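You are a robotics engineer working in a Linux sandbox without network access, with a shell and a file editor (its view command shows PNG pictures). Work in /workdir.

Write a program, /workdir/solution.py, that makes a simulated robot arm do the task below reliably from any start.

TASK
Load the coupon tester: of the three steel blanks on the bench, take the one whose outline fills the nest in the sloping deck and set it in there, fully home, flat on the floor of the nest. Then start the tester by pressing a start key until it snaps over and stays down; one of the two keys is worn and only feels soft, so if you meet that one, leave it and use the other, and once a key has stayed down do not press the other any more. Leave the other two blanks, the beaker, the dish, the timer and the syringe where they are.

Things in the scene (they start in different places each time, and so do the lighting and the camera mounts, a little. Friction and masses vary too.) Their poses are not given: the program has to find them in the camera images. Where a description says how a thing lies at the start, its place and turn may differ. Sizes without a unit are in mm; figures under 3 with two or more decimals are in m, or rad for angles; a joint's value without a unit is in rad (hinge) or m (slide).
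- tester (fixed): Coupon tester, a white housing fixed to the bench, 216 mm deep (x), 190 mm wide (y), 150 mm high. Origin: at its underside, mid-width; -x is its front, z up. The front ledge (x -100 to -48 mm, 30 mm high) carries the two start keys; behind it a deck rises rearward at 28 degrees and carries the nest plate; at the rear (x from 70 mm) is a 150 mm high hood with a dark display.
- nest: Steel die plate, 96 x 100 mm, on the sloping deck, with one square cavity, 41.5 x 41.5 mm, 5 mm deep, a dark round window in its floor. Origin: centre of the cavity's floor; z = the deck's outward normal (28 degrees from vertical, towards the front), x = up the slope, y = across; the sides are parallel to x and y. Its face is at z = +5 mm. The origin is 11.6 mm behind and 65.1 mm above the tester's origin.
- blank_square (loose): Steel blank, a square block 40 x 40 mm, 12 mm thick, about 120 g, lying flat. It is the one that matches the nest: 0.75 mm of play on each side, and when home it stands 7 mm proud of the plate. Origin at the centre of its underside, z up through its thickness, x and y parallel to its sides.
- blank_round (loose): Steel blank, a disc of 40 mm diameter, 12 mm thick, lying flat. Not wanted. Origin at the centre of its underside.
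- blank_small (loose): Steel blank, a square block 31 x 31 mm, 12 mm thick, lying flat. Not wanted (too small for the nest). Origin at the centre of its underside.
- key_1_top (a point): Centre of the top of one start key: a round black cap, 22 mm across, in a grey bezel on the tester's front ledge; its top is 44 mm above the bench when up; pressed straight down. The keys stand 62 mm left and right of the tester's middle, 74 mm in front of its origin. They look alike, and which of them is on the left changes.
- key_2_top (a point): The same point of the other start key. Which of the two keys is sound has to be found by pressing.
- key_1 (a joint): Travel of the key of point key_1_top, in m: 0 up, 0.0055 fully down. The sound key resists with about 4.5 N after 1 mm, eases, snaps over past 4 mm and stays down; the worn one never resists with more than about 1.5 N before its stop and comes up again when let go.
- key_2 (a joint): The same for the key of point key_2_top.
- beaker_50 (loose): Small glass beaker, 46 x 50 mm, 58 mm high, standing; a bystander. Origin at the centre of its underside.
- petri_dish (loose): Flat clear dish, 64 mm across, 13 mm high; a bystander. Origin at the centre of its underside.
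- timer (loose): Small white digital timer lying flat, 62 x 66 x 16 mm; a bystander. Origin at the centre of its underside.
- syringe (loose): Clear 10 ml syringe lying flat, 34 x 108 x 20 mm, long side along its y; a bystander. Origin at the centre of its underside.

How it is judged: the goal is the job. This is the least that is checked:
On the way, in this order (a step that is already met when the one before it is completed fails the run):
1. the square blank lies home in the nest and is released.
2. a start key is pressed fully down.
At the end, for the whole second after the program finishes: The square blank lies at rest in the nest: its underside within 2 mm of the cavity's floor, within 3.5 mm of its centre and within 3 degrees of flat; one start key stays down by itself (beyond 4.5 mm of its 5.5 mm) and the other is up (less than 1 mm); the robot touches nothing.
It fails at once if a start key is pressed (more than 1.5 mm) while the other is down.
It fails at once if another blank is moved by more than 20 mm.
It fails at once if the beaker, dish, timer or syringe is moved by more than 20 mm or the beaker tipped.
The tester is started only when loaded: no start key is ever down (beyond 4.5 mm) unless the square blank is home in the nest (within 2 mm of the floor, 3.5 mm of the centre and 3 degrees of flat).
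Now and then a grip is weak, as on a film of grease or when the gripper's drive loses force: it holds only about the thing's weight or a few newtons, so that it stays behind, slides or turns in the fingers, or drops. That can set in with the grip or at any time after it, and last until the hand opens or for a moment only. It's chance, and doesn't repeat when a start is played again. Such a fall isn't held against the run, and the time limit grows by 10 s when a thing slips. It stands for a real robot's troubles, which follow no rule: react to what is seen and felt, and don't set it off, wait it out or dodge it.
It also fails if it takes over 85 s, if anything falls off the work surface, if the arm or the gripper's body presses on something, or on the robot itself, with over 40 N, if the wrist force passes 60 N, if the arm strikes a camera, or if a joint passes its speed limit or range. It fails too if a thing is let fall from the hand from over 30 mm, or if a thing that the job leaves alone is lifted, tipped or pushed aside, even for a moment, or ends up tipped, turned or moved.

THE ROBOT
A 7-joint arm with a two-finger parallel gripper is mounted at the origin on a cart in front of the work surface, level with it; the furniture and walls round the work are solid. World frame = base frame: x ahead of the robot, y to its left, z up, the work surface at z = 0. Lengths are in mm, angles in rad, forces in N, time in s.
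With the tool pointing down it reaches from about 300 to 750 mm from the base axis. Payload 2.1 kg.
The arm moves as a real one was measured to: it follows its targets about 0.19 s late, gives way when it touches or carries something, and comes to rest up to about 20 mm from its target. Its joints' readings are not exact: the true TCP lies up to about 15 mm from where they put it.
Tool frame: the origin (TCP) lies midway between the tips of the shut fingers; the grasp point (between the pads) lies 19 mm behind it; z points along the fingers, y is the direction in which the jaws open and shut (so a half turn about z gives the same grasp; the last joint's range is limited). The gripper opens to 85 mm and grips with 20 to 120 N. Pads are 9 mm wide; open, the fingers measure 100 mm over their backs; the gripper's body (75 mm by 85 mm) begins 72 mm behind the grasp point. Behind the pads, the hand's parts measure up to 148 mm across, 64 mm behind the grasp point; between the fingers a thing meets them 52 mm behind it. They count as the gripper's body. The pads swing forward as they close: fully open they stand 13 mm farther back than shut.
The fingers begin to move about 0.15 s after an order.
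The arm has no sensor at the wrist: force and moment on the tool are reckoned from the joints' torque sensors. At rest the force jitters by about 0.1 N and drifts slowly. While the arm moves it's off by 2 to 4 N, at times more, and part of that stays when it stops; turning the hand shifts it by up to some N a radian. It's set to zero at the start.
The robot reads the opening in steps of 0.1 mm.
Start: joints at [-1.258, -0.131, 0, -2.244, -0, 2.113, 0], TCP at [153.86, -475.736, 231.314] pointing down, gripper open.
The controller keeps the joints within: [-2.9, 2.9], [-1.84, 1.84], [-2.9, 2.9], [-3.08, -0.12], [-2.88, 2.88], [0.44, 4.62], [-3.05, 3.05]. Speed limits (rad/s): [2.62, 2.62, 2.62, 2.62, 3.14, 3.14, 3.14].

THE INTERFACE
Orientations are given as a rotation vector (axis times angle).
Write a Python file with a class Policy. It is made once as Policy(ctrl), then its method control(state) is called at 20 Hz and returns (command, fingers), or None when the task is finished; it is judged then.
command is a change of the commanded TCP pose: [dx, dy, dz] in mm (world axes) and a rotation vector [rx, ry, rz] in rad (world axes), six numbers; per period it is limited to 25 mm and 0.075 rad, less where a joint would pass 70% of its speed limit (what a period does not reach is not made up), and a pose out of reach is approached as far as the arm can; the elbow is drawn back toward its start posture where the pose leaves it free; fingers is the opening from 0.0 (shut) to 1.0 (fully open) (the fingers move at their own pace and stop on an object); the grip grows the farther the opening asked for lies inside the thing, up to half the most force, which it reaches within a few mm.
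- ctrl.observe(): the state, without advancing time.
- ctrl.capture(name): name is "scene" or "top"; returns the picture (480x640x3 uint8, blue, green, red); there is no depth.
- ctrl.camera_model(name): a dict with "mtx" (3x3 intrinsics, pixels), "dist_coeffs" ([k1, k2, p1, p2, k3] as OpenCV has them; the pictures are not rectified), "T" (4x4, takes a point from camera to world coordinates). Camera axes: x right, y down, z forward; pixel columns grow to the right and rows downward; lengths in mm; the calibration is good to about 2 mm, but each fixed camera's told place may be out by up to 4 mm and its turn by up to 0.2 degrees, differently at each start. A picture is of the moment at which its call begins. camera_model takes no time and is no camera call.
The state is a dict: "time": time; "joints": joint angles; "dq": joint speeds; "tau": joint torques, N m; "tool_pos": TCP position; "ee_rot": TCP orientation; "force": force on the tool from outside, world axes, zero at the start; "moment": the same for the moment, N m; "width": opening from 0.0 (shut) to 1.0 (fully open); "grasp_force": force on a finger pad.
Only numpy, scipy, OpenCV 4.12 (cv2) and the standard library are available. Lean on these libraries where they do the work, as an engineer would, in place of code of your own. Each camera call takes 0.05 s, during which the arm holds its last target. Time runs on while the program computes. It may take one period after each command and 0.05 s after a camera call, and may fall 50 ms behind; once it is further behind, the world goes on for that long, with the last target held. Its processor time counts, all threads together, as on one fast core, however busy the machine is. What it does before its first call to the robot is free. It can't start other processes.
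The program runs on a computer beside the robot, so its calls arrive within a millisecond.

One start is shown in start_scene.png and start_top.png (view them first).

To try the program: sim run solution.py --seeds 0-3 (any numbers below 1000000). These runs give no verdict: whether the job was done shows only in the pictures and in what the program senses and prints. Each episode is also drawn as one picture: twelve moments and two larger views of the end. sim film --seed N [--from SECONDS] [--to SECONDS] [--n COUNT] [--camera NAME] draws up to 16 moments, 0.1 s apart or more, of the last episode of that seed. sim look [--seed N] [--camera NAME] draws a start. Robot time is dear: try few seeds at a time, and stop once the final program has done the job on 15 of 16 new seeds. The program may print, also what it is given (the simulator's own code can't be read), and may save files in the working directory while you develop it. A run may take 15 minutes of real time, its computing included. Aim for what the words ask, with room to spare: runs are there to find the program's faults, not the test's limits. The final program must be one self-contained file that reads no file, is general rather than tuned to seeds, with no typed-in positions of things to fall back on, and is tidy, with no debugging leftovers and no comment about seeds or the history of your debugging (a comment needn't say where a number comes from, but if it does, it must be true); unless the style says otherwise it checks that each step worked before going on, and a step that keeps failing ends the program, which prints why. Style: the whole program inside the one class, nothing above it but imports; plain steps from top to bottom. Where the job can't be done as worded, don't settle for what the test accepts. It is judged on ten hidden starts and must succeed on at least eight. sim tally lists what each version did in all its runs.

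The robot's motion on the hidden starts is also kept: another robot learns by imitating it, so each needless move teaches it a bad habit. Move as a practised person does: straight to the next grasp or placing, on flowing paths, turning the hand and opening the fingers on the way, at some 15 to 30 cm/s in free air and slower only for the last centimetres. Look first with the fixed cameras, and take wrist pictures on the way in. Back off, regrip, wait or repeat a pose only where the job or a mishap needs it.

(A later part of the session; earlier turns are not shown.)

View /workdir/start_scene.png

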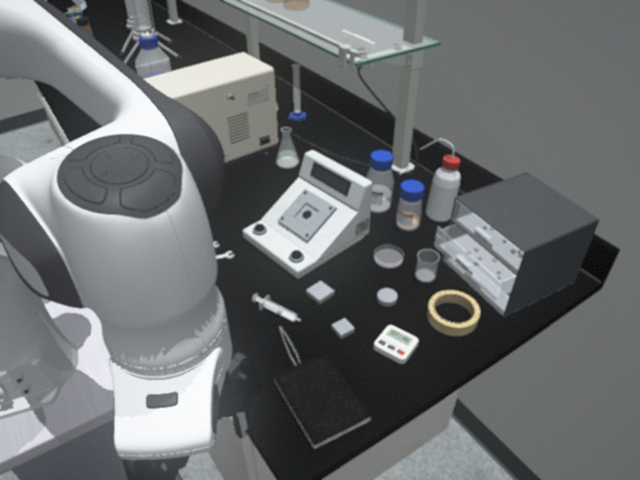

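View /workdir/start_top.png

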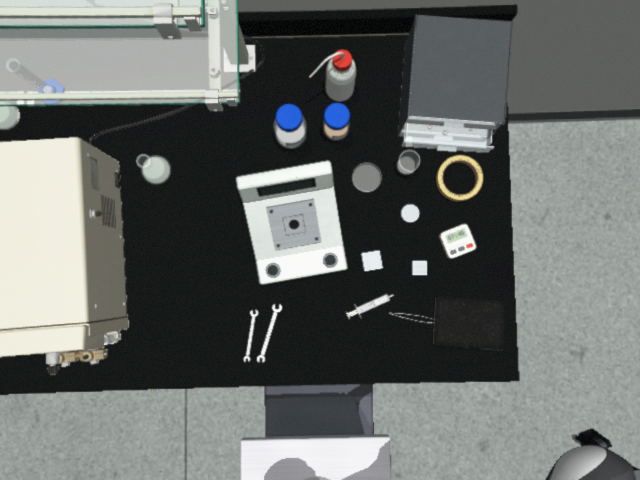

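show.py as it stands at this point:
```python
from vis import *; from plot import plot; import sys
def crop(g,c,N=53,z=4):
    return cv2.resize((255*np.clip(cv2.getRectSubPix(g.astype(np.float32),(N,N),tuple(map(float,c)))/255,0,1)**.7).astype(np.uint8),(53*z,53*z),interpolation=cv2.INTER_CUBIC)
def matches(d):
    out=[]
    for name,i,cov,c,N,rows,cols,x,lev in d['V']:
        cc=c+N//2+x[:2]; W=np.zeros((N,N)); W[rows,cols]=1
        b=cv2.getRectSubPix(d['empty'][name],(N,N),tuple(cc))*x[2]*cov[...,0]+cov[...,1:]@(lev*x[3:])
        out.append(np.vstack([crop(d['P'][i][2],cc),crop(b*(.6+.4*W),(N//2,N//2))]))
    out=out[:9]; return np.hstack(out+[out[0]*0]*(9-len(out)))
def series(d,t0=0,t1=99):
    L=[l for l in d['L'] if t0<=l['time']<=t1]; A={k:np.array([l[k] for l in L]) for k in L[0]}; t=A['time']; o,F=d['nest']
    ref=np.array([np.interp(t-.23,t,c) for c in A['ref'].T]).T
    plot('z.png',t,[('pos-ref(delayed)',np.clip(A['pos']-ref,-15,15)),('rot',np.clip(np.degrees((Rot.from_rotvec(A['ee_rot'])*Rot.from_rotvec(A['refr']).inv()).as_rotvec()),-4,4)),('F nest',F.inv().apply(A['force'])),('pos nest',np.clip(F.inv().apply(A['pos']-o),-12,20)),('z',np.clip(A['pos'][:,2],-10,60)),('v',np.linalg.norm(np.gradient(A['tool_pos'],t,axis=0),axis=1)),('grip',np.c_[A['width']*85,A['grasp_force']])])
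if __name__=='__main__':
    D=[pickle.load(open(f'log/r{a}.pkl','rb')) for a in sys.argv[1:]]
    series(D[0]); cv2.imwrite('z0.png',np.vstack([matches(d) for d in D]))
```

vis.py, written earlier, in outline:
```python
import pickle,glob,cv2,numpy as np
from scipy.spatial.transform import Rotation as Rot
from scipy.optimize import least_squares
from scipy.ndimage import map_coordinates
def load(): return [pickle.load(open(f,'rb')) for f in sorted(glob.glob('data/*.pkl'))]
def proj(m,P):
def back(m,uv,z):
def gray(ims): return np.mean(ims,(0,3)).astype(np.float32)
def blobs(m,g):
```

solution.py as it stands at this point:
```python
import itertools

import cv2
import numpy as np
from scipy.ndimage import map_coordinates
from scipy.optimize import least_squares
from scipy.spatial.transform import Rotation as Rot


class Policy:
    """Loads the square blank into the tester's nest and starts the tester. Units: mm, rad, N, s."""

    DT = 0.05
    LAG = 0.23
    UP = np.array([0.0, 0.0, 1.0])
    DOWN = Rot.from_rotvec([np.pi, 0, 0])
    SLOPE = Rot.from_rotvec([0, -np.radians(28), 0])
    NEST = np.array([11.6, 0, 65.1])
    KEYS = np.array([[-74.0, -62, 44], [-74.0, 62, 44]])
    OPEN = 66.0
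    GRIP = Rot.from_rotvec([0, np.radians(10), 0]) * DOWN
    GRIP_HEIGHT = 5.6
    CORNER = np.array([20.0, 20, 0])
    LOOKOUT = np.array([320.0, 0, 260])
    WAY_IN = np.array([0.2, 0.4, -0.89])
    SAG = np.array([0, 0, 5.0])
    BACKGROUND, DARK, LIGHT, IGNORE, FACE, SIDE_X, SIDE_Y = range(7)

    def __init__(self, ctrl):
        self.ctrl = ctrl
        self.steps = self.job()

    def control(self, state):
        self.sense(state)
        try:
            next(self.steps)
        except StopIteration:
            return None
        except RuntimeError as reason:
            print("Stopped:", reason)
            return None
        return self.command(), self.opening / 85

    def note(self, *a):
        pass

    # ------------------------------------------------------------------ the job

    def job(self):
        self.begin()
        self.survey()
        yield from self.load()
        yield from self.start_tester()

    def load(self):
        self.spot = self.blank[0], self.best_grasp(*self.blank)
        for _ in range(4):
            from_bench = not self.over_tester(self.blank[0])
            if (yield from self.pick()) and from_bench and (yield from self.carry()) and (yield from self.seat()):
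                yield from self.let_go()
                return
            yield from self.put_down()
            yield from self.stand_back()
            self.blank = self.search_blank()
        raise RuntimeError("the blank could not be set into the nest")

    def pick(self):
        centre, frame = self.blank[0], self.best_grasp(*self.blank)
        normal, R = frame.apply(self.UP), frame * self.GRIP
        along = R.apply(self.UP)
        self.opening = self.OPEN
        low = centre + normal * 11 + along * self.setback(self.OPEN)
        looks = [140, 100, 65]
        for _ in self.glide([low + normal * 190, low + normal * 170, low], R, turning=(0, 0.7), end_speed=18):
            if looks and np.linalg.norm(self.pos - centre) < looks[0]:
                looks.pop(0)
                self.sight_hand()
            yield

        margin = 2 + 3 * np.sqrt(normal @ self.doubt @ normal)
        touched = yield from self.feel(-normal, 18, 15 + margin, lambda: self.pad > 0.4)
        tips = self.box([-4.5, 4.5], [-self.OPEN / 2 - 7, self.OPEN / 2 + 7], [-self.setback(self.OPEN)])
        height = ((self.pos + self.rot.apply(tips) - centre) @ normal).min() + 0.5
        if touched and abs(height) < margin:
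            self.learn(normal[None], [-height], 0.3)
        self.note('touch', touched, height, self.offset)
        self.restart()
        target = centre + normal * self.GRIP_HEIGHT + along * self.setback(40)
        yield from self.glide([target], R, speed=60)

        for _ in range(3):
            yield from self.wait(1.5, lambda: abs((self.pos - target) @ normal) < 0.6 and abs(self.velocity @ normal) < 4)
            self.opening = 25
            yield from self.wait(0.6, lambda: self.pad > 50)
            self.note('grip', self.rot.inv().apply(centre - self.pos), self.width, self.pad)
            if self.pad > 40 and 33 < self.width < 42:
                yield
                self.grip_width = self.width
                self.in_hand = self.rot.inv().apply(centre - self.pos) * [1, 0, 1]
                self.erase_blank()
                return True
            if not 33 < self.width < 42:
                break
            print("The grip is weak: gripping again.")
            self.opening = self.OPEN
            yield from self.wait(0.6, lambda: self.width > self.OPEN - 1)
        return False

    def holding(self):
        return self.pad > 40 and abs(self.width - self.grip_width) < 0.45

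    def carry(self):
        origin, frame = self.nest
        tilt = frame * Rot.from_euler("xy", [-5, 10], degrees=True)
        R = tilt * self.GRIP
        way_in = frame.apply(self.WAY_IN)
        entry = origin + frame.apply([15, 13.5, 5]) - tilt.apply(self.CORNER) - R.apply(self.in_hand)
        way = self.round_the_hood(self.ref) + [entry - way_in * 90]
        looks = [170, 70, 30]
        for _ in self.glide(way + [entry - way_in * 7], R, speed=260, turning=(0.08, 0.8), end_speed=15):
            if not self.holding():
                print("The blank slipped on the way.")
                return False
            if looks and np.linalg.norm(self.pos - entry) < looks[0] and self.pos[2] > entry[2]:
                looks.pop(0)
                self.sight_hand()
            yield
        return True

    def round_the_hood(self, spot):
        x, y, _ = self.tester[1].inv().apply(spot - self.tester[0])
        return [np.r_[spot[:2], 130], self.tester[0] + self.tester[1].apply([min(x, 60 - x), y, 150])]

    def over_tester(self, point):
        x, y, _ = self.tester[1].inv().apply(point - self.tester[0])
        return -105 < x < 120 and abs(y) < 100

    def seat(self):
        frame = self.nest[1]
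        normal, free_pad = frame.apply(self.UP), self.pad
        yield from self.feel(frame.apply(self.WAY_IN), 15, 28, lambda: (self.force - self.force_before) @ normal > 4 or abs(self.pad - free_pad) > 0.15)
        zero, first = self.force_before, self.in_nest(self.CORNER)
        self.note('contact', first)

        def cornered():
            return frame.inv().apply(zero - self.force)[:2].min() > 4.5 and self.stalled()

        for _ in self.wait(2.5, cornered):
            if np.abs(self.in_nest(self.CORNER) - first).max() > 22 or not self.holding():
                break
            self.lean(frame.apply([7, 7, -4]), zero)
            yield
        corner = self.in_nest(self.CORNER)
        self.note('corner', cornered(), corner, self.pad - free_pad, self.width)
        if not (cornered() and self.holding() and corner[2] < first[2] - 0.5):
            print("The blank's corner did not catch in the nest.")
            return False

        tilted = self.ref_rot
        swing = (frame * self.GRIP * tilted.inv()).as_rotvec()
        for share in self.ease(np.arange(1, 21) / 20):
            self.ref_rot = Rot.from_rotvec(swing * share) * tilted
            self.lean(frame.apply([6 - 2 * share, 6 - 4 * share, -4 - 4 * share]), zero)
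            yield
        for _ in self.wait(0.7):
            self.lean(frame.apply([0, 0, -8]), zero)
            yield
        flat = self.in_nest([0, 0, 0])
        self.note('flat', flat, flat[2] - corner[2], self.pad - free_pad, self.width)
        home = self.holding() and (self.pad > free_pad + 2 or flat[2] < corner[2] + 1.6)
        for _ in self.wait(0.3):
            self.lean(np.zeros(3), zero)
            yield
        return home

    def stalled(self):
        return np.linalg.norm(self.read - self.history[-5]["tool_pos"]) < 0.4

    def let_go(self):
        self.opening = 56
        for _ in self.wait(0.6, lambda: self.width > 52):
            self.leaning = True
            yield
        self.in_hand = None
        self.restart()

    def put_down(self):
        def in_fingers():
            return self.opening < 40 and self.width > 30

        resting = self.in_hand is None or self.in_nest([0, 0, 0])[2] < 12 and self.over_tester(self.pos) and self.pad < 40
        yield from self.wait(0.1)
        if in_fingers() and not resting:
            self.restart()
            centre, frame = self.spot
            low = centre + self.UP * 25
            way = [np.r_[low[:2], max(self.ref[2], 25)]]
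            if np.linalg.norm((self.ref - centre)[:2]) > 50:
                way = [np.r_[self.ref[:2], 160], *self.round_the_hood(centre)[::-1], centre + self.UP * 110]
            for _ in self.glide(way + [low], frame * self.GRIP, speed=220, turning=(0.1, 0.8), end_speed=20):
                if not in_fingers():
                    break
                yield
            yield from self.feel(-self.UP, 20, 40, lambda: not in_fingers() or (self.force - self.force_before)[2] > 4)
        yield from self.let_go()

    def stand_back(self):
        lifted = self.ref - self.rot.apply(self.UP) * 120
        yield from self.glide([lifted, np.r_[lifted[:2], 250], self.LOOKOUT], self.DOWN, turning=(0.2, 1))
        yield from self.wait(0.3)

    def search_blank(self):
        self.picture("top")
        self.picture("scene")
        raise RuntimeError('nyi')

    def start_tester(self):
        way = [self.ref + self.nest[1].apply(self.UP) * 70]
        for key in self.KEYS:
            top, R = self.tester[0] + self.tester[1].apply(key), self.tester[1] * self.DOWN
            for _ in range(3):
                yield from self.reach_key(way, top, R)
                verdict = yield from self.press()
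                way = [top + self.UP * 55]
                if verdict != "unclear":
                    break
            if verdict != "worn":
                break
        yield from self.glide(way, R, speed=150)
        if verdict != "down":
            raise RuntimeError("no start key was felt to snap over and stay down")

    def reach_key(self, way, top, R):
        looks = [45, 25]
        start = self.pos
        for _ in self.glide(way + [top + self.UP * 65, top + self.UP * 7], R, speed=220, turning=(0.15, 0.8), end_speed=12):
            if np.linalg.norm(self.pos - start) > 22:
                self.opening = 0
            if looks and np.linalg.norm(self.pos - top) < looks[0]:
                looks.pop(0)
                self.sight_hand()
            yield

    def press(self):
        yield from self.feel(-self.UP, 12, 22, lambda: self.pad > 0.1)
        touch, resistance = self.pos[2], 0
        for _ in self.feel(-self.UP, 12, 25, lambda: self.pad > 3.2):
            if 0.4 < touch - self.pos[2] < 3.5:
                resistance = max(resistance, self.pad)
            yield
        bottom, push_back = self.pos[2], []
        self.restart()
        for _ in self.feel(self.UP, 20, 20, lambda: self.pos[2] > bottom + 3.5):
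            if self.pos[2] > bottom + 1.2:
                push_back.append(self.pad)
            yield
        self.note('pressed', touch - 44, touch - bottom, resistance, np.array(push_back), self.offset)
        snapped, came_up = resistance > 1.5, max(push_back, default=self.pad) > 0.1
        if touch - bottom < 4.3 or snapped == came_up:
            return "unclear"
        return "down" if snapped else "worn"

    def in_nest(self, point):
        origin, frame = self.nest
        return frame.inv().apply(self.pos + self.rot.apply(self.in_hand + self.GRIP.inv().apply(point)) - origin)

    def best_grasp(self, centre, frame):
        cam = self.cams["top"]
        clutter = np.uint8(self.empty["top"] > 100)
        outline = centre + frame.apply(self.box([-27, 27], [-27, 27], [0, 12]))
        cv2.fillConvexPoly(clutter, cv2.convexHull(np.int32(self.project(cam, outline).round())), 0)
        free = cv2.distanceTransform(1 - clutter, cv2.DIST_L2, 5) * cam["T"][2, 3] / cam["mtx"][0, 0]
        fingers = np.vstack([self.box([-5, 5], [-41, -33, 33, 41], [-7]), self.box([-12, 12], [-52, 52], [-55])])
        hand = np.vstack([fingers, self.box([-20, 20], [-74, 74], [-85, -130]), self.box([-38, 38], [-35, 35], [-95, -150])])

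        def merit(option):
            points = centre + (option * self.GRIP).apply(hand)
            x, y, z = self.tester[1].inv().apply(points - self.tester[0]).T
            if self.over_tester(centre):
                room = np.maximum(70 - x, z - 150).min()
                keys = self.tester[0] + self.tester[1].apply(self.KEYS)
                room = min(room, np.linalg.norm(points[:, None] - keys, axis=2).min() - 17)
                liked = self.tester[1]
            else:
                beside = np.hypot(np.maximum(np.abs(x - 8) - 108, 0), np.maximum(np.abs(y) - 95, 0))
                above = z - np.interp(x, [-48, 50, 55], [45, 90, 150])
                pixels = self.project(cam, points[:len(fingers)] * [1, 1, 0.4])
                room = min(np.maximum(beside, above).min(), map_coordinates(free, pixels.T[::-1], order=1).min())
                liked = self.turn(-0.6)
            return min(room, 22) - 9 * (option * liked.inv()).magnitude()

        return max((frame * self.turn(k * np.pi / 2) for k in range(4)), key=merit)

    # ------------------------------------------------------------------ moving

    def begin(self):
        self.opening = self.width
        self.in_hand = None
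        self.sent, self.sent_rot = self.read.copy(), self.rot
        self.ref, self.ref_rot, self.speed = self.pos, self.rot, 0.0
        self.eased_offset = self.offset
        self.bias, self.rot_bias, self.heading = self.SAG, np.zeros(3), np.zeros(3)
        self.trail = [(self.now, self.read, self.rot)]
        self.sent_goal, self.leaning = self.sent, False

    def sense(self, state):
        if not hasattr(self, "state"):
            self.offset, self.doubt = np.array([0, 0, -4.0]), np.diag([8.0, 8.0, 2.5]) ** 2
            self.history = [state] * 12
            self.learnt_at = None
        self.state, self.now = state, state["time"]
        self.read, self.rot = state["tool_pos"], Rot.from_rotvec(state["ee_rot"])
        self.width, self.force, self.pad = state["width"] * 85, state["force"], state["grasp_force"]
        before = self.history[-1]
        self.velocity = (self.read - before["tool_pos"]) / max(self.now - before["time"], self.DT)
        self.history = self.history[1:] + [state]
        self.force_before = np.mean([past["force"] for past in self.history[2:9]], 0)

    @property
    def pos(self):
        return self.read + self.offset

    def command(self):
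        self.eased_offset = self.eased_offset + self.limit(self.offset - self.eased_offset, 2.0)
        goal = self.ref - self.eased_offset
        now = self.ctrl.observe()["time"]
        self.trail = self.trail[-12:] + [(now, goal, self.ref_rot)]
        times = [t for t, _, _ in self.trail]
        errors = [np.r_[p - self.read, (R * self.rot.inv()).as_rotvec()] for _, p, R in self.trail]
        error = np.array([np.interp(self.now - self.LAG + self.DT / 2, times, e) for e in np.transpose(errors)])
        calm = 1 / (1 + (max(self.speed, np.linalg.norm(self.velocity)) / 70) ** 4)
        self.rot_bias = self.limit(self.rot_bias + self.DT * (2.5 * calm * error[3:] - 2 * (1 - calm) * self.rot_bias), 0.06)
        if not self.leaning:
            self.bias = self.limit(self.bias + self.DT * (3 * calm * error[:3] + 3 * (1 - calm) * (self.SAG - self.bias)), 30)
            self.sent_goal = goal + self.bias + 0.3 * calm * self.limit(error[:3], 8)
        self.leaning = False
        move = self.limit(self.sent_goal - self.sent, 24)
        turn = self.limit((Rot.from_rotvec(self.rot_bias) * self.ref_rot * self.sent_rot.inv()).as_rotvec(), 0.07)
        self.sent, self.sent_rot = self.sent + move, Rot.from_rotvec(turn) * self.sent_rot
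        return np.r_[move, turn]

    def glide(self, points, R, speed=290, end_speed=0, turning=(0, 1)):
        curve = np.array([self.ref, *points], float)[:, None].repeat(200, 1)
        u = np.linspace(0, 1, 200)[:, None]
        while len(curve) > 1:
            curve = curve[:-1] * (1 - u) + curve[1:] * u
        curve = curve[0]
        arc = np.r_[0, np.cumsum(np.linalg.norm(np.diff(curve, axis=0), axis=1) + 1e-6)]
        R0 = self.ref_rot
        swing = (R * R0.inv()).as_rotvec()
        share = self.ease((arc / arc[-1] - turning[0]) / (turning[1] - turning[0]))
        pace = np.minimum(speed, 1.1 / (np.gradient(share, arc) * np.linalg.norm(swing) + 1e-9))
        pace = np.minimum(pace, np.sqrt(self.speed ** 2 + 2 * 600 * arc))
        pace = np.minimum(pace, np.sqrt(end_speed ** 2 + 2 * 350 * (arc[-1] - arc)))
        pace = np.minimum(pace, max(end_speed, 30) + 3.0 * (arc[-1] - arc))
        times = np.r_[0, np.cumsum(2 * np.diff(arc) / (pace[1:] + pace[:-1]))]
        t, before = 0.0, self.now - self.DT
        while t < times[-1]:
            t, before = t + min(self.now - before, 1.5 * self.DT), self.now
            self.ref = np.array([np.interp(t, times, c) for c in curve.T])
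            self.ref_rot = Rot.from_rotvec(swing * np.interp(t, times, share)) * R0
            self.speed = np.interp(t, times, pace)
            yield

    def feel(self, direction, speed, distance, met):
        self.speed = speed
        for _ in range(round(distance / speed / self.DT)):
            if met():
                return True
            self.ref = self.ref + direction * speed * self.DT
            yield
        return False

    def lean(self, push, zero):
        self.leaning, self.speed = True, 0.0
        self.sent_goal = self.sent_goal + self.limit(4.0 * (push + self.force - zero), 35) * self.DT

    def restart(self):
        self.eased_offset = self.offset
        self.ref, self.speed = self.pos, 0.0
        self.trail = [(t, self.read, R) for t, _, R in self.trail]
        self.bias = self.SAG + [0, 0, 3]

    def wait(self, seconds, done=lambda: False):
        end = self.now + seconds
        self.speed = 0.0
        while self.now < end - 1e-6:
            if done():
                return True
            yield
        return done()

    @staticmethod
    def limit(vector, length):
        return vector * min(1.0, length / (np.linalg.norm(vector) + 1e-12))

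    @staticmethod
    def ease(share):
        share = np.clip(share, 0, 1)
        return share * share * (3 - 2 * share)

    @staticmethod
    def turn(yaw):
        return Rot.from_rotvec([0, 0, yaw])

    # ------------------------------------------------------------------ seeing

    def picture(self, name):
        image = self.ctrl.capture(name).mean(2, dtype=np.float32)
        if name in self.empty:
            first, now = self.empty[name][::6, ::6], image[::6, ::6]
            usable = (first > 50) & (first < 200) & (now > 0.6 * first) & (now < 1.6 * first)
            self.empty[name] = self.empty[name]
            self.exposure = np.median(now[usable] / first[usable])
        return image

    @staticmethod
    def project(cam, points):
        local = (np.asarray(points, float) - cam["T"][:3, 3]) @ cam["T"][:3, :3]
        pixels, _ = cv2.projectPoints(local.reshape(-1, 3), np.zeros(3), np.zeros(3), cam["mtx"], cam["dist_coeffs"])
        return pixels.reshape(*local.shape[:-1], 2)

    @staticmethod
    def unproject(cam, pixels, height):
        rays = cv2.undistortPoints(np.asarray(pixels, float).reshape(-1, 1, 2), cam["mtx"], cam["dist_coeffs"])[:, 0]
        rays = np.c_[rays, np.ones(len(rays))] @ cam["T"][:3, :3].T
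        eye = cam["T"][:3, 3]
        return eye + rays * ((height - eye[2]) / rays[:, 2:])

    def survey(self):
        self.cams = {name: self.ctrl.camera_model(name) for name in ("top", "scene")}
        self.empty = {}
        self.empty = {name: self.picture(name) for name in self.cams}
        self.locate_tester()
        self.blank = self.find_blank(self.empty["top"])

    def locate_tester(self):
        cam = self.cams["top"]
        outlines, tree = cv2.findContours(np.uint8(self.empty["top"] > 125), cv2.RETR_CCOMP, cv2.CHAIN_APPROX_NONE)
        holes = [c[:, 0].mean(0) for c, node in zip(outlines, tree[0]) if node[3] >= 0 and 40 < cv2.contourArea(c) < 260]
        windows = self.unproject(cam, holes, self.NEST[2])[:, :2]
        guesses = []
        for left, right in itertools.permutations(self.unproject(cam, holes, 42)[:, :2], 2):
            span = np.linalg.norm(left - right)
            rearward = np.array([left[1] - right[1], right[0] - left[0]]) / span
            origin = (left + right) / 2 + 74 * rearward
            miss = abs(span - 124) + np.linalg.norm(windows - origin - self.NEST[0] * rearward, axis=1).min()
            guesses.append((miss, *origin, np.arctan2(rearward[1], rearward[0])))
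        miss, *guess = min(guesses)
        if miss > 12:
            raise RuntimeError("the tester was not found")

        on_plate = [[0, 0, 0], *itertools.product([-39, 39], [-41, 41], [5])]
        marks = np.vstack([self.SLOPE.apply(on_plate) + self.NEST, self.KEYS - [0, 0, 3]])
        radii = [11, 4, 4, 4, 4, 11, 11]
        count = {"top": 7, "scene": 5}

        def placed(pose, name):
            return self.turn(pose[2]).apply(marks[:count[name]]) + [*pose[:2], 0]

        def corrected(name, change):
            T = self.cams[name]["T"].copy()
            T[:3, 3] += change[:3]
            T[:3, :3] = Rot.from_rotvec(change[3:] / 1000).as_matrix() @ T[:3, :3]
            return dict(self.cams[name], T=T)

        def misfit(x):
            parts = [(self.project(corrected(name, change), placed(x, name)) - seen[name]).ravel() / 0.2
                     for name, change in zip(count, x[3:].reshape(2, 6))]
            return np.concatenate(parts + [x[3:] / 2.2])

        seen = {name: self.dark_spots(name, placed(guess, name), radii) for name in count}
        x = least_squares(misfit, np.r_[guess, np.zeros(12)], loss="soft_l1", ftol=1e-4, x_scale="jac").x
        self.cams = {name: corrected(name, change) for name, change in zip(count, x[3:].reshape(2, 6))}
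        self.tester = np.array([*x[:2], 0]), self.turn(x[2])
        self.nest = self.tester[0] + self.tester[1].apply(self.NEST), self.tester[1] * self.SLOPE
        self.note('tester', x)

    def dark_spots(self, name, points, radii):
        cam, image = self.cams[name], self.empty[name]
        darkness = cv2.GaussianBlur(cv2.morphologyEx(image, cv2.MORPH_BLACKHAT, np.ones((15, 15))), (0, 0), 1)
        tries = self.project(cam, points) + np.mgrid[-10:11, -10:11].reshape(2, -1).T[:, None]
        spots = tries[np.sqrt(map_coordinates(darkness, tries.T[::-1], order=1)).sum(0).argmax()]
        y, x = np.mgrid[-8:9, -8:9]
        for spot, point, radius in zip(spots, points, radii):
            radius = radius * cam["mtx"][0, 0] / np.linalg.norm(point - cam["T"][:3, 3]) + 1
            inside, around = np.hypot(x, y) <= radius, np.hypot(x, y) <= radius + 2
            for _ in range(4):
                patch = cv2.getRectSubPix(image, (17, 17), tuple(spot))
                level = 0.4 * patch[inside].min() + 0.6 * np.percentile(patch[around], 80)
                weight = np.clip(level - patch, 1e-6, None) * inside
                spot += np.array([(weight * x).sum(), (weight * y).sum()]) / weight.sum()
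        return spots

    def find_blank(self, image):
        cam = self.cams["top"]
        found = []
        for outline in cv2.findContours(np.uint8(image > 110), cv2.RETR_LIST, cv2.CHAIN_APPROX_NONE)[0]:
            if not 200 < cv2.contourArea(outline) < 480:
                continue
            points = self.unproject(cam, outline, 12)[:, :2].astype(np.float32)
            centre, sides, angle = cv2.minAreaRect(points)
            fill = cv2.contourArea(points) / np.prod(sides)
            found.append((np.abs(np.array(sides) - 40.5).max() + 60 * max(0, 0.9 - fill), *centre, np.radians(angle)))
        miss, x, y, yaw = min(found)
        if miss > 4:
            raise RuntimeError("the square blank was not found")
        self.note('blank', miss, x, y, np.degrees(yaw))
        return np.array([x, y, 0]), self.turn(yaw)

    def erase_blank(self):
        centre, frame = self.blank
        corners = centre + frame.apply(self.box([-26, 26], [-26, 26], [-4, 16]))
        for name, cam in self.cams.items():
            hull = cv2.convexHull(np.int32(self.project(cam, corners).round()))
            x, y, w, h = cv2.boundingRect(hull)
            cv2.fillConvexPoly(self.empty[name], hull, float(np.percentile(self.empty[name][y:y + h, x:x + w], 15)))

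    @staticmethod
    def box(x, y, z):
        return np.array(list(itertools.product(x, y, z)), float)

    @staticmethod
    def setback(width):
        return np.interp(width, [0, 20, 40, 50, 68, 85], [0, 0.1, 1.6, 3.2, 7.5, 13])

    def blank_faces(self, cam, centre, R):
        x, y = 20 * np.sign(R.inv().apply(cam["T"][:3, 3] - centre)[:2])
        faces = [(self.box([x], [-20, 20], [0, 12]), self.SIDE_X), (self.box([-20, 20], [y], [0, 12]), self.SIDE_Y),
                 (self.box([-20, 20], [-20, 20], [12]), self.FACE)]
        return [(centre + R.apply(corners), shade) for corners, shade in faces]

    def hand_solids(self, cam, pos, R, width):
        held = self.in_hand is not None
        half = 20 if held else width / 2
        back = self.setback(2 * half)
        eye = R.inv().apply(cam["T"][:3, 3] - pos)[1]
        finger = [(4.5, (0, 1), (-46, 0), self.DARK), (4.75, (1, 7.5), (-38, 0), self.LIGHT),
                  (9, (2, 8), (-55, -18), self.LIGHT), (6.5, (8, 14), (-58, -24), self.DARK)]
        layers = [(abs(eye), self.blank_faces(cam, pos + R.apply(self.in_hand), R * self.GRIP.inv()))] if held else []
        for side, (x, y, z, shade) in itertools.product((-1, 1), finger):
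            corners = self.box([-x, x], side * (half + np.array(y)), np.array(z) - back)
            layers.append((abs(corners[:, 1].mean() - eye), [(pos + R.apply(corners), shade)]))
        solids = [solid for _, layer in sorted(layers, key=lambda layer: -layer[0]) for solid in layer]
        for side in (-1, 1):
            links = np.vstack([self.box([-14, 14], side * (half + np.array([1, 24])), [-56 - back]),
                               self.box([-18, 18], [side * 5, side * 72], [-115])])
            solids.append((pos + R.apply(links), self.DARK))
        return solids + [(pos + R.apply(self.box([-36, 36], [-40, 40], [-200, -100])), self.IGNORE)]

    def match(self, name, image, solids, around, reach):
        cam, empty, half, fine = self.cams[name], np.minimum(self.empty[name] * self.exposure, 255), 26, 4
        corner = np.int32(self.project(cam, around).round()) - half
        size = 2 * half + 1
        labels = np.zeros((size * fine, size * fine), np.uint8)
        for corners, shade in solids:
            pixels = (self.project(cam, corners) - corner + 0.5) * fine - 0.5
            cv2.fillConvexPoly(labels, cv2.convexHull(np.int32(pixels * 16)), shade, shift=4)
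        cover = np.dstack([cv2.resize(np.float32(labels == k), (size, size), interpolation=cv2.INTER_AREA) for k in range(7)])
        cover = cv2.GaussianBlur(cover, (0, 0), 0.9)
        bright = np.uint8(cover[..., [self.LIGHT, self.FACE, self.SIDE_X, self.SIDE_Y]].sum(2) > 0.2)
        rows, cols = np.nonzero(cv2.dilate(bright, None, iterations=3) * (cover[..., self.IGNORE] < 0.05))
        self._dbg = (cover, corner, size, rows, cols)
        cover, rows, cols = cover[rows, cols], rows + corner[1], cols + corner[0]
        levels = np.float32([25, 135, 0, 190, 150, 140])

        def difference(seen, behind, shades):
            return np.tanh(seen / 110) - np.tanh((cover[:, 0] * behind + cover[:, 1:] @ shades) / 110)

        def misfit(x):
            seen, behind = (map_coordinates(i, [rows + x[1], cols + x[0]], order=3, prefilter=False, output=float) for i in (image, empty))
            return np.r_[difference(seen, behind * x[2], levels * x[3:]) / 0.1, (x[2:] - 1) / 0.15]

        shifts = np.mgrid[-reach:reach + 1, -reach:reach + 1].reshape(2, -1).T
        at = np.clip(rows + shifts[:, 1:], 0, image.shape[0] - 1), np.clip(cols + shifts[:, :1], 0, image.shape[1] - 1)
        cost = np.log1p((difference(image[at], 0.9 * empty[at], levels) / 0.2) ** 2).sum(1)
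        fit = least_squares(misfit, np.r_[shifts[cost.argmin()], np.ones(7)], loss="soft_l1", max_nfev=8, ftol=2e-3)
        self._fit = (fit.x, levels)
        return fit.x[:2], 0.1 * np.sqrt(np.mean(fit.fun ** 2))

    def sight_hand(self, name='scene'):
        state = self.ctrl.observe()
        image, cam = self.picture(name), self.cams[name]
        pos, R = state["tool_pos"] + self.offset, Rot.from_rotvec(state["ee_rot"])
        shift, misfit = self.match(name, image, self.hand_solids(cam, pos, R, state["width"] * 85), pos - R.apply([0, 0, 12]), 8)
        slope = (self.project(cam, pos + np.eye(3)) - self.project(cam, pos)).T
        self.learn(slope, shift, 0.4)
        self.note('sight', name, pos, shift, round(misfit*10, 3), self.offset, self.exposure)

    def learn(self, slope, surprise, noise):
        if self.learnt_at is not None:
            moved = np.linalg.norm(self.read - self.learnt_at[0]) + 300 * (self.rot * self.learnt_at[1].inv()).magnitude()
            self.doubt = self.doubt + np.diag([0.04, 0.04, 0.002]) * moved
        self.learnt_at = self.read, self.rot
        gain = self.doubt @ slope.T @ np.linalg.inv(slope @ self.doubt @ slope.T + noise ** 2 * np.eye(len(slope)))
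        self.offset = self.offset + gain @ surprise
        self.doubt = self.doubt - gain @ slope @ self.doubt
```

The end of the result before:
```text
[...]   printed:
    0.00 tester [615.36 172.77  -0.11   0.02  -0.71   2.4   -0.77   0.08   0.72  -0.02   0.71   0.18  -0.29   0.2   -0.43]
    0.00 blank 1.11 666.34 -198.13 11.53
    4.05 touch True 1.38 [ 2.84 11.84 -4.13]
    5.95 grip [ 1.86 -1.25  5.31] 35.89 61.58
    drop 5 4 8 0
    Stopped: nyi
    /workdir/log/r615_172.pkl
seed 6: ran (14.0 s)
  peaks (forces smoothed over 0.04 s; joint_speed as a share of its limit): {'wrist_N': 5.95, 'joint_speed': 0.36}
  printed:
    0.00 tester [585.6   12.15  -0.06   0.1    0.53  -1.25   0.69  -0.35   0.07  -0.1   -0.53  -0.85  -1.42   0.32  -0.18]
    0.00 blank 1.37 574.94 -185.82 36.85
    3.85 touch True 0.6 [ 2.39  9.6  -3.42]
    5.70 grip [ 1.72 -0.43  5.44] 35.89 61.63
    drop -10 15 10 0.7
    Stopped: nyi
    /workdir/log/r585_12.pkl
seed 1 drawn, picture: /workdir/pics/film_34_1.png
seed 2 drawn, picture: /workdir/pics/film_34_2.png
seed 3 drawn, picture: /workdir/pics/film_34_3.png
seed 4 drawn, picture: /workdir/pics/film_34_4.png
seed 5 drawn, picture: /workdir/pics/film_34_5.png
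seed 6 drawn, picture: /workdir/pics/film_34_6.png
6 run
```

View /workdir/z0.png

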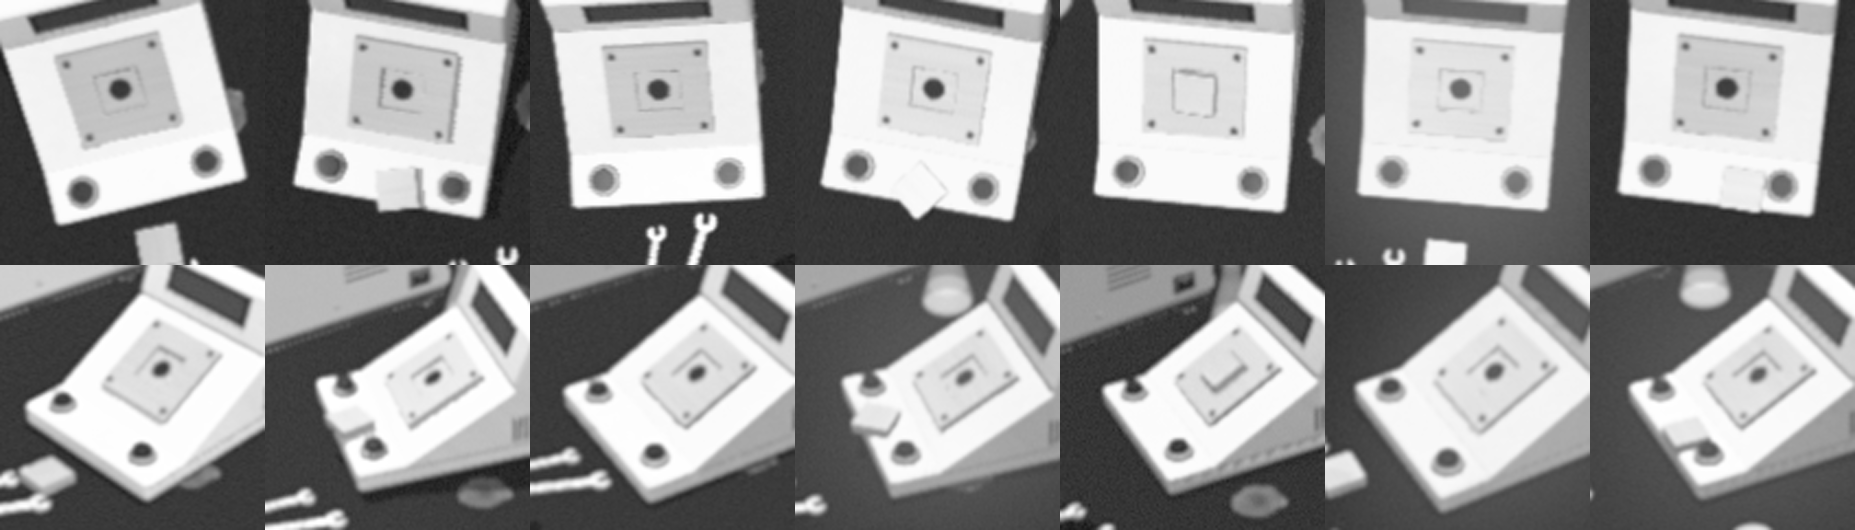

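```bash
cd /workdir; python3 - <<'E'
from show import *
for a in ['548_115','591_134','585_12']:
    d=pickle.load(open(f'log/r{a}.pkl','rb')); print(a)
    t0=[t for t,n in d['N'] if n[0]=='touch'][0]
    for l in [l for l in d['L'] if t0-.2<l['time']<t0+(3.3 if a[:3]=='548' else 2)][::2]:
        print(round(l['time'],2),l['pos'],l['ref'],l['sent']+l['off']-l['ref'],round(l['force'][2],1),round(l['grasp_force'],2),round(l['width']*85,2))
E
```

```text
548_115
3.6 [ 598.1  -223.24   -1.1 ] [ 598.85 -223.36   -5.82] [ 7.33 -4.41 -0.68] -1.4 0.0 65.97
3.7 [ 598.39 -223.8    -3.19] [ 598.85 -223.36   -7.62] [ 7.38 -4.13 -0.83] -2.6 0.0 65.97
3.8 [ 599.41 -223.05   -6.58] [ 599.33 -223.13   -5.84] [0.   0.   7.99] 2.4 2.67 65.97
3.9 [ 599.6  -223.24   -6.62] [ 598.88 -223.62   -1.19] [-0.09  0.09  7.83] 3.5 2.66 65.97
4.0 [ 600.   -223.55   -5.66] [ 598.5  -224.03    2.7 ] [-0.38  0.27  7.61] -2.4 0.0 65.97
4.1 [ 600.85 -224.35   -3.57] [ 598.37 -224.17    4.02] [-1.22  0.55  8.75] -0.9 0.0 65.97
4.2 [ 602.21 -225.56   -0.28] [ 598.37 -224.17    4.02] [-2.53  1.1   9.57] -2.0 0.0 65.97
4.3 [ 603.54 -226.83    3.11] [ 598.37 -224.17    4.02] [-4.25  2.06  9.37] -2.2 0.0 65.97
4.4 [ 603.75 -227.45    5.21] [ 598.37 -224.17    4.02] [-6.01  3.24  8.52] -1.8 0.0 65.97
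4.5 [ 602.68 -227.17    5.63] [ 598.37 -224.17    4.02] [-7.09  4.09  7.92] -0.9 0.0 65.97
4.6 [ 601.03 -226.24    4.78] [ 598.37 -224.17    4.02] [-7.49  4.49  7.86] -0.5 0.0 65.97
4.7 [ 599.74 -225.26    3.6 ] [ 598.37 -224.17    4.02] [-7.58  4.59  8.25] -1.4 0.0 65.97
4.8 [ 598.9  -224.55    2.94] [ 598.37 -224.17    4.02] [-7.55  4.53  8.74] -1.2 0.0 65.97
4.9 [ 598.21 -224.08    2.76] [ 598.37 -224.17    4.02] [-7.34  4.4   9.16] -1.0 0.0 65.97
5.0 [ 597.53 -223.83    2.94] [ 598.37 -224.17    4.02] [-6.94  4.24  9.45] -2.4 0.0 65.97
5.1 [ 596.97 -223.76    3.36] [ 598.37 -224.17    4.02] [-6.39  4.1   9.56] -2.0 0.0 65.97
5.2 [ 596.61 -223.79    3.84] [ 598.37 -224.17    4.02] [-5.78  3.99  9.5 ] -2.9 0.0 65.97
5.3 [ 596.41 -223.75    4.13] [ 598.37 -224.17    4.02] [-5.14  3.86  9.4 ] -3.1 0.0 65.97
5.4 [ 596.34 -223.65    4.18] [ 598.37 -224.17    4.02] [-4.52  3.68  9.34] -3.0 0.0 65.97
5.5 [ 596.33 -223.52    4.08] [ 598.37 -224.17    4.02] [-3.91  3.46  9.34] -3.2 0.0 52.6
5.6 [ 596.39 -223.48    4.23] [ 598.37 -224.17    4.02] [-3.32  3.24  9.27] 10.7 24.98 37.93
5.7 [ 596.49 -223.83    5.84] [ 598.37 -224.17    5.4 ] [-2.8   3.21  8.29] -3.3 61.4 35.75
5.8 [ 596.18 -223.81    5.61] [ 598.36 -224.16   10.82] [-2.38  2.72  7.88] -3.3 61.39 35.75
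5.9 [ 596.05 -223.67    5.45] [ 598.25 -224.1    22.79] [-1.82  2.02  7.21] -3.7 61.4 35.75
6.0 [ 596.29 -223.74    6.3 ] [ 597.82 -223.59   40.76] [-1.33  1.47  6.63] -4.6 61.4 35.75
6.1 [ 597.02 -224.37   11.51] [ 596.33 -221.01   64.46] [-0.96  1.07  6.2 ] -5.2 61.1 35.75
6.2 [ 598.29 -225.17   23.86] [ 593.02 -213.62   87.18] [-0.71  0.8   6.13] -5.2 16.37 38.51
6.3 [ 600.07 -224.3    44.32] [ 599.54 -224.33   43.84] [-3.23  5.16 26.45] -3.1 0.0 30.37
6.4 [ 601.72 -220.84   69.18] [ 598.96 -224.36   41.68] [0.58 0.03 9.72] -0.9 0.0 24.99
6.5 [ 604.65 -219.4    80.38] [ 598.96 -224.36   41.68] [0.58 0.03 9.72] 1.2 0.0 24.99
6.6 [ 601.1  -218.86   71.31] [ 598.96 -224.36   41.68] [0.58 0.03 9.72] 0.6 0.0 38.36
6.7 [ 596.74 -219.55   58.38] [ 596.66 -219.72   59.53] [0.   0.   7.58] -1.7 0.0 53.33
6.8 [ 594.44 -220.25   50.01] [ 596.28 -220.54   65.06] [0.29 0.09 8.08] -3.6 0.0 55.95
6.9 [ 595.14 -219.96   50.95] [ 595.45 -222.22   76.9 ] [0.16 0.04 7.11] -3.2 0.0 55.95
7.0 [ 598.36 -220.     57.86] [ 594.05 -224.4    94.71] [0.09 0.02 6.51] -1.4 0.0 55.95
591_134
4.0 [ 658.81 -127.16   -1.85] [ 659.23 -126.31   -6.72] [ 8.06 -0.29 -0.38] -0.5 0.0 65.97
4.1 [ 659.17 -126.85   -3.99] [ 659.23 -126.31   -8.52] [ 7.97 -0.2  -0.54] -1.9 0.0 65.97
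4.2 [ 660.47 -125.63   -6.27] [ 660.13 -125.95   -3.36] [-0.1   0.01  7.87] 2.2 1.3 65.97
4.3 [ 660.73 -125.73   -5.82] [ 660.05 -126.5     1.13] [-0.31  0.07  7.57] -1.2 0.07 65.97
4.4 [ 661.37 -126.45   -4.25] [ 660.   -126.83    3.85] [-0.83  0.31  7.92] -2.9 0.0 65.97
4.5 [ 662.41 -127.72   -1.56] [ 660.   -126.85    4.02] [-1.71  0.81  9.01] -2.2 0.0 65.97
4.6 [ 663.75 -128.83    1.68] [ 660.   -126.85    4.02] [-3.02  1.51  9.46] -1.3 0.0 65.97
4.7 [ 664.94 -129.17    4.29] [ 660.   -126.85    4.02] [-4.76  2.29  8.86] -1.4 0.0 65.97
4.8 [ 665.53 -128.74    5.52] [ 660.   -126.85    4.02] [-6.59  2.78  8.1 ] -0.7 0.0 65.97
4.9 [ 664.98 -127.8     5.22] [ 660.   -126.85    4.02] [-7.97  2.86  7.78] 0.5 0.0 65.97
5.0 [ 663.66 -126.9     3.98] [ 660.   -126.85    4.02] [-8.75  2.66  8.06] -0.1 0.0 65.97
5.1 [ 662.39 -126.57    2.8 ] [ 660.   -126.85    4.02] [-9.17  2.49  8.7 ] 0.5 0.0 65.97
5.2 [ 661.76 -126.84    2.25] [ 660.   -126.85    4.02] [-9.54  2.53  9.37] 1.5 0.0 65.97
5.3 [ 661.2  -127.27    2.33] [ 660.   -126.85    4.02] [-9.78  2.76  9.87] 1.3 0.0 65.97
5.4 [ 660.51 -127.51    2.84] [ 660.   -126.85    4.02] [-9.78  3.01 10.12] 1.6 0.0 65.97
5.5 [ 659.95 -127.48    3.56] [ 660.   -126.85    4.02] [-9.63  3.2  10.09] 0.9 0.0 65.97
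5.6 [ 659.54 -127.2     4.14] [ 660.   -126.85    4.02] [-9.4   3.25  9.92] 0.6 0.0 65.97
5.7 [ 659.26 -126.82    4.39] [ 660.   -126.85    4.02] [-9.12  3.16  9.75] 0.6 0.0 65.97
5.8 [ 659.07 -126.54    4.31] [ 660.   -126.85    4.02] [-8.79  3.    9.67] 0.7 0.0 65.97
5.9 [ 658.91 -126.46    4.19] [ 660.   -126.85    4.02] [-8.43  2.86  9.65] 0.5 0.0 52.6
6.0 [ 658.89 -126.42    4.26] [ 660.   -126.85    4.02] [-8.09  2.73  9.57] 12.6 25.48 37.93
6.1 [ 658.95 -126.85    5.71] [ 660.   -126.85    5.4 ] [-7.75  2.81  8.66] -1.1 61.61 35.89
585_12
3.7 [ 573.67 -185.83   -3.11] [ 574.21 -184.84   -7.62] [ 6.93 -3.05 -1.11] 0.3 0.0 65.97
3.8 [ 573.73 -186.05   -5.11] [ 574.21 -184.84   -9.42] [ 7.04 -2.62 -1.23] 0.6 0.0 65.97
3.9 [ 574.43 -185.69   -6.21] [ 574.38 -185.63   -3.34] [-0.07  0.02  7.85] 5.0 2.83 65.97
4.0 [ 574.62 -185.81   -5.85] [ 574.62 -185.61    1.15] [-0.21  0.08  7.58] -0.4 0.0 65.97
4.1 [ 575.31 -186.27   -4.39] [ 574.76 -185.6     3.86] [-0.61  0.37  8.01] -0.3 0.0 65.97
4.2 [ 576.51 -187.09   -1.82] [ 574.77 -185.6     4.02] [-1.34  0.96  9.22] -0.7 0.0 65.97
4.3 [ 578.03 -187.9     1.32] [ 574.77 -185.6     4.02] [-2.52  1.77  9.81] 0.0 0.0 65.97
4.4 [ 579.36 -188.28    3.92] [ 574.77 -185.6     4.02] [-4.17  2.66  9.31] -1.3 0.0 65.97
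4.5 [ 580.12 -188.2     5.23] [ 574.77 -185.6     4.02] [-5.98  3.45  8.62] -1.7 0.0 65.97
4.6 [ 579.85 -187.62    5.16] [ 574.77 -185.6     4.02] [-7.47  3.93  8.27] -0.2 0.0 65.97
4.7 [ 578.54 -186.85    4.42] [ 574.77 -185.6     4.02] [-8.3   4.12  8.31] -0.7 0.0 65.97
4.8 [ 576.92 -186.21    3.64] [ 574.77 -185.6     4.02] [-8.56  4.15  8.6 ] -0.0 0.0 65.97
4.9 [ 575.68 -185.92    3.26] [ 574.77 -185.6     4.02] [-8.55  4.18  8.92] -0.2 0.0 65.97
5.0 [ 574.78 -185.77    3.01] [ 574.77 -185.6     4.02] [-8.34  4.19  9.28] 0.3 0.0 65.97
5.1 [ 574.18 -185.66    2.96] [ 574.77 -185.6     4.02] [-8.02  4.19  9.62] -0.0 0.0 65.97
5.2 [ 573.88 -185.55    3.15] [ 574.77 -185.6     4.02] [-7.68  4.15  9.84] -0.2 0.0 65.97
5.3 [ 573.81 -185.4     3.5 ] [ 574.77 -185.6     4.02] [-7.37  4.05  9.92] -0.0 0.0 65.97
5.4 [ 573.86 -185.32    3.87] [ 574.77 -185.6     4.02] [-7.1   3.95  9.89] 0.4 0.0 65.97
5.5 [ 573.97 -185.31    4.14] [ 574.77 -185.6     4.02] [-6.89  3.86  9.79] 0.8 0.0 60.02
5.6 [ 574.01 -185.32    4.21] [ 574.77 -185.6     4.02] [-6.67  3.78  9.72] 0.7 0.0 45.19
5.7 [ 574.15 -185.47    5.66] [ 574.77 -185.6     4.02] [-6.5   3.74  8.98] 0.0 61.63 35.89
5.8 [ 574.05 -185.75    5.9 ] [ 574.77 -185.6     7.1 ] [-6.01  3.61  8.39] -0.8 61.63 35.89
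```

```bash
cd /workdir; python3 - <<'E'
s=open('solution.py').read()
def rep(a,b):
    global s
    assert a in s,a
    s=s.replace(a,b)
def sub(a,b,new):
    global s
    i=s.index(a); j=s.index(b,i); s=s[:i]+new+s[j:]
sub("    def search_blank(self):","    def start_tester","")
sub("    def picture(self, name):","    @staticmethod\n    def project",'''    def picture(self, name):
        return self.ctrl.capture(name).mean(2, dtype=np.float32)

    @staticmethod
    def exposed_like(image, model):
        """The image, brightened or dimmed to the exposure of the model picture."""
        old, new = image[::6, ::6], model[::6, ::6]
        alike = (old > 50) & (old < 200) & (new > 0.6 * old) & (new < 1.6 * old)
        return np.minimum(image * np.median(new[alike] / old[alike]), 255)

''')
sub("    def survey(self):","    def locate_tester",'''    def survey(self):
        self.cams = {name: self.ctrl.camera_model(name) for name in ("top", "scene")}
        self.empty = {name: self.picture(name) for name in self.cams}
        self.locate_tester()
        score, *self.blank = self.find_square(np.clip(self.empty["top"] / 70 - 1, 0, 1), *self.BENCH)
        self.note('blank', score, self.blank[0], np.degrees(self.blank[1].as_rotvec()))
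        if score < 0.85:
            raise RuntimeError("the square blank was not found")
        self.backdrop = self.empty["scene"].copy()
        for name, image in self.empty.items():
            covered = self.blank_mask(name)
            image[covered] = np.percentile(image[covered], 10)

    def search_blank(self):
        top, scene = self.picture("top"), self.picture("scene")
        before = self.exposed_like(self.empty["top"], top)
        change = cv2.GaussianBlur(np.abs(top - before), (0, 0), 0.7)
        changed = np.float32(change > np.where(before < 100, 50, 8))
        self._ch = changed
        origin, frame = self.nest
        on_ledge = self.tester[0] + self.UP * 30, self.tester[1], (-105, -50), (-95, 95)
        in_nest = origin, frame, (-20, 20), (-20, 20)
        finds = [self.find_square(changed, *self.BENCH), self.find_square(changed, *on_ledge)]
        window = self.project(self.cams["top"], origin)
        if cv2.getRectSubPix(top - before, (7, 7), tuple(window)).mean() > 40:
            finds = [self.find_square(cv2.morphologyEx(changed, cv2.MORPH_CLOSE, np.ones((13, 13))), *in_nest)]
        for f in finds: self.note('find', f[0], f[1], self.tester[1].inv().apply(f[1] - self.tester[0]), np.degrees((self.tester[1].inv() * f[2]).as_rotvec()))
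        score, *self.blank = max(finds, key=lambda find: find[0])
        if score < 0.4:
            raise RuntimeError("the square blank was not found again")
        self.backdrop = np.where(self.blank_mask("scene"), self.exposed_like(scene, self.empty["scene"]), self.empty["scene"])

''')
sub("    def find_blank(self, image):","    @staticmethod\n    def box",'''    def find_square(self, evidence, origin, frame, x_range, y_range):
        def search(x_range, y_range, step, yaws):
            reach = np.arange(-36, 36 + step / 2, step)
            xs, ys = (np.arange(low - 36, high + 36 + step / 2, step) for low, high in (x_range, y_range))
            x, y = np.meshgrid(xs, ys)
            points = origin + frame.apply(np.c_[x.ravel(), y.ravel(), np.full(x.size, 12)])
            pixels = np.float32(self.project(self.cams["top"], points)).reshape(*x.shape, 2)
            plan = cv2.remap(evidence, pixels, None, cv2.INTER_LINEAR)
            u, v = np.meshgrid(reach, reach)
            results = []
            for yaw in yaws:
                out = np.maximum(np.abs(u * np.cos(yaw) + v * np.sin(yaw)), np.abs(v * np.cos(yaw) - u * np.sin(yaw)))
                inside = np.clip((20.5 - out) / 3 + 0.5, 0, 1)
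                ring = np.clip((26 - out) / 3 + 0.5, 0, 1) - inside
                scores = cv2.matchTemplate(plan, np.float32(inside / inside.sum() - ring / ring.sum()), cv2.TM_CCORR)
                _, score, _, (col, row) = cv2.minMaxLoc(scores)
                results.append((score, x_range[0] + col * step, y_range[0] + row * step, yaw))
            return max(results)

        _, x, y, yaw = search(x_range, y_range, 3, np.radians(np.arange(0, 90, 7.5)))
        score, x, y, yaw = search((x - 4, x + 4), (y - 4, y + 4), 1, yaw + np.radians(np.arange(-7, 8)))
        return score, origin + frame.apply([x, y, 0]), frame * self.turn(yaw)

    def blank_mask(self, name):
        centre, frame = self.blank
        corners = self.project(self.cams[name], centre + frame.apply(self.box([-27, 27], [-27, 27], [-4, 16])))
        mask = np.zeros(self.empty[name].shape, np.uint8)
        return cv2.fillConvexPoly(mask, cv2.convexHull(np.int32(corners.round())), 1) > 0

''')
sub("        pixels, _ = cv2.projectPoints(","    @staticmethod\n    def unproject",'''        flat = local[..., :2] / local[..., 2:]
        r2, (k1, k2, _, _, k3) = (flat ** 2).sum(-1, keepdims=True), cam["dist_coeffs"]
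        return flat * (1 + r2 * (k1 + r2 * (k2 + r2 * k3))) * np.diag(cam["mtx"])[:2] + cam["mtx"][:2, 2]

''')
rep("    OPEN = 66.0\n","    BENCH = np.zeros(3), Rot.identity(), (320, 780), (-460, 400)\n    OPEN = 66.0\n")
rep("            self.blank = self.search_blank()","            self.search_blank()")
rep("                self.erase_blank()\n",'                self.backdrop = self.empty["scene"]\n')
rep("np.minimum(self.empty[name] * self.exposure, 255)","self.exposed_like(self.backdrop, image)")
rep(", self.offset, self.exposure)",", self.offset)")
sub("        outline = centre + frame.apply(self.box([-27","        free = cv2.dist","")
rep("GRIP_HEIGHT = 5.6","GRIP_HEIGHT = 4.4")
rep("""self.offset)
        self.restart()
        target""","""self.offset)
        self.restart(2 * self.SAG - self.bias)
        target""")
rep("def restart(self):","def restart(self, bias):")
rep("self.bias = self.SAG + [0, 0, 3]","self.bias = bias")
rep("SAG = np.array([0, 0, 5.0])","SAG = np.array([0, 0, 4.2])")
rep("self.wait(1.5, lambda: abs((self.pos - target) @ normal) < 0.6 and abs(self.velocity @ normal) < 4)","self.wait(1.2, lambda: abs((self.pos - target) @ normal) < 0.8 and abs((self.pos + 0.2 * self.velocity - target) @ normal) < 1.2)")
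rep("""        if in_fingers() and not resting:
            self.restart()
""","""        if not in_fingers():
            self.opening, self.in_hand = self.OPEN, None
            if self.over_tester(self.pos):
                self.restart(self.SAG)
            return
        if not resting:
            if self.over_tester(self.pos):
                self.restart(self.SAG)
""")
rep("        self.in_hand = None\n        self.restart()","        self.in_hand = None\n        self.restart(1.8 * self.SAG)")
rep("[]\n        self.restart()","[]\n        self.restart(1.8 * self.SAG)")
open('solution.py','w').write(s)
E
cat > t1.py <<'E'
from vis import *; import time
from solution import Policy
class C:
    def __init__(s,M,I): s.M=M; s.I=I
    def camera_model(s,n): return s.M[n]
    def capture(s,n): return s.I[n]
Policy.note=lambda s,*a: print('  ',*a) if a[0]!='tester' else None
for d in load():
    p=Policy(C({n:d[n+'_m'] for n in('top','scene')},{n:d[n][0] for n in('top','scene')})); t=time.process_time(); p.survey(); t=time.process_time()-t
    g=p.empty['top']; s=p.find_square(np.clip(g/70-1,0,1),*p.BENCH); print('   next',round(s[0],2),s[1],round(t,2),np.degrees(p.best_grasp(*p.blank).as_rotvec()[2]))
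ims=[]
for f in sorted(glob.glob('drops/*.pkl')):
    d=pickle.load(open(f,'rb')); print(f); g=lambda i:np.dstack([d['P'][i][2]]*3)
    c=C(d['cams'],dict(top=g(0),scene=g(1))); p=Policy(c); p.survey(); c.I=dict(top=g(-2),scene=g(-1)); p.search_blank()
    im=np.dstack([d['P'][-2][2]]*2+[np.uint8(p._ch*255)]); im=cv2.resize(im,None,fx=2,fy=2)
    q=p.project(p.cams['top'],p.blank[0]+p.blank[1].apply([[20,20,12],[20,-20,12],[-20,-20,12],[-20,20,12]]))
    cv2.polylines(im,[np.int32(q*2+1)],True,(0,255,0)); ims.append(im[300:760,380:900])
ims.append(ims[0]*0); cv2.imwrite('z0.png',np.vstack([np.hstack(ims[:4]),np.hstack(ims[4:])]))
E
OMP_NUM_THREADS=1 python3 t1.py
```

View /workdir/z0.png

```text
   blank 0.8619402647018433 [ 660. -127.    0.] [ 0.   0.  54.5]
   next 0.74 [ 494. -145.    0.] 0.2 -35.50000000000001
   blank 0.8471878170967102 [ 500. -154.    0.] [ 0.   0.  50.5]
Traceback (most recent call last):
  File "/workdir/t1.py", line 9, in <module>
    p=Policy(C({n:d[n+'_m'] for n in('top','scene')},{n:d[n][0] for n in('top','scene')})); t=time.process_time(); p.survey(); t=time.process_time()-t
                                                                                                                   ~~~~~~~~^^
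  File "/workdir/solution.py", line 439, in survey
    raise RuntimeError("the square blank was not found")
RuntimeError: the square blank was not found
```

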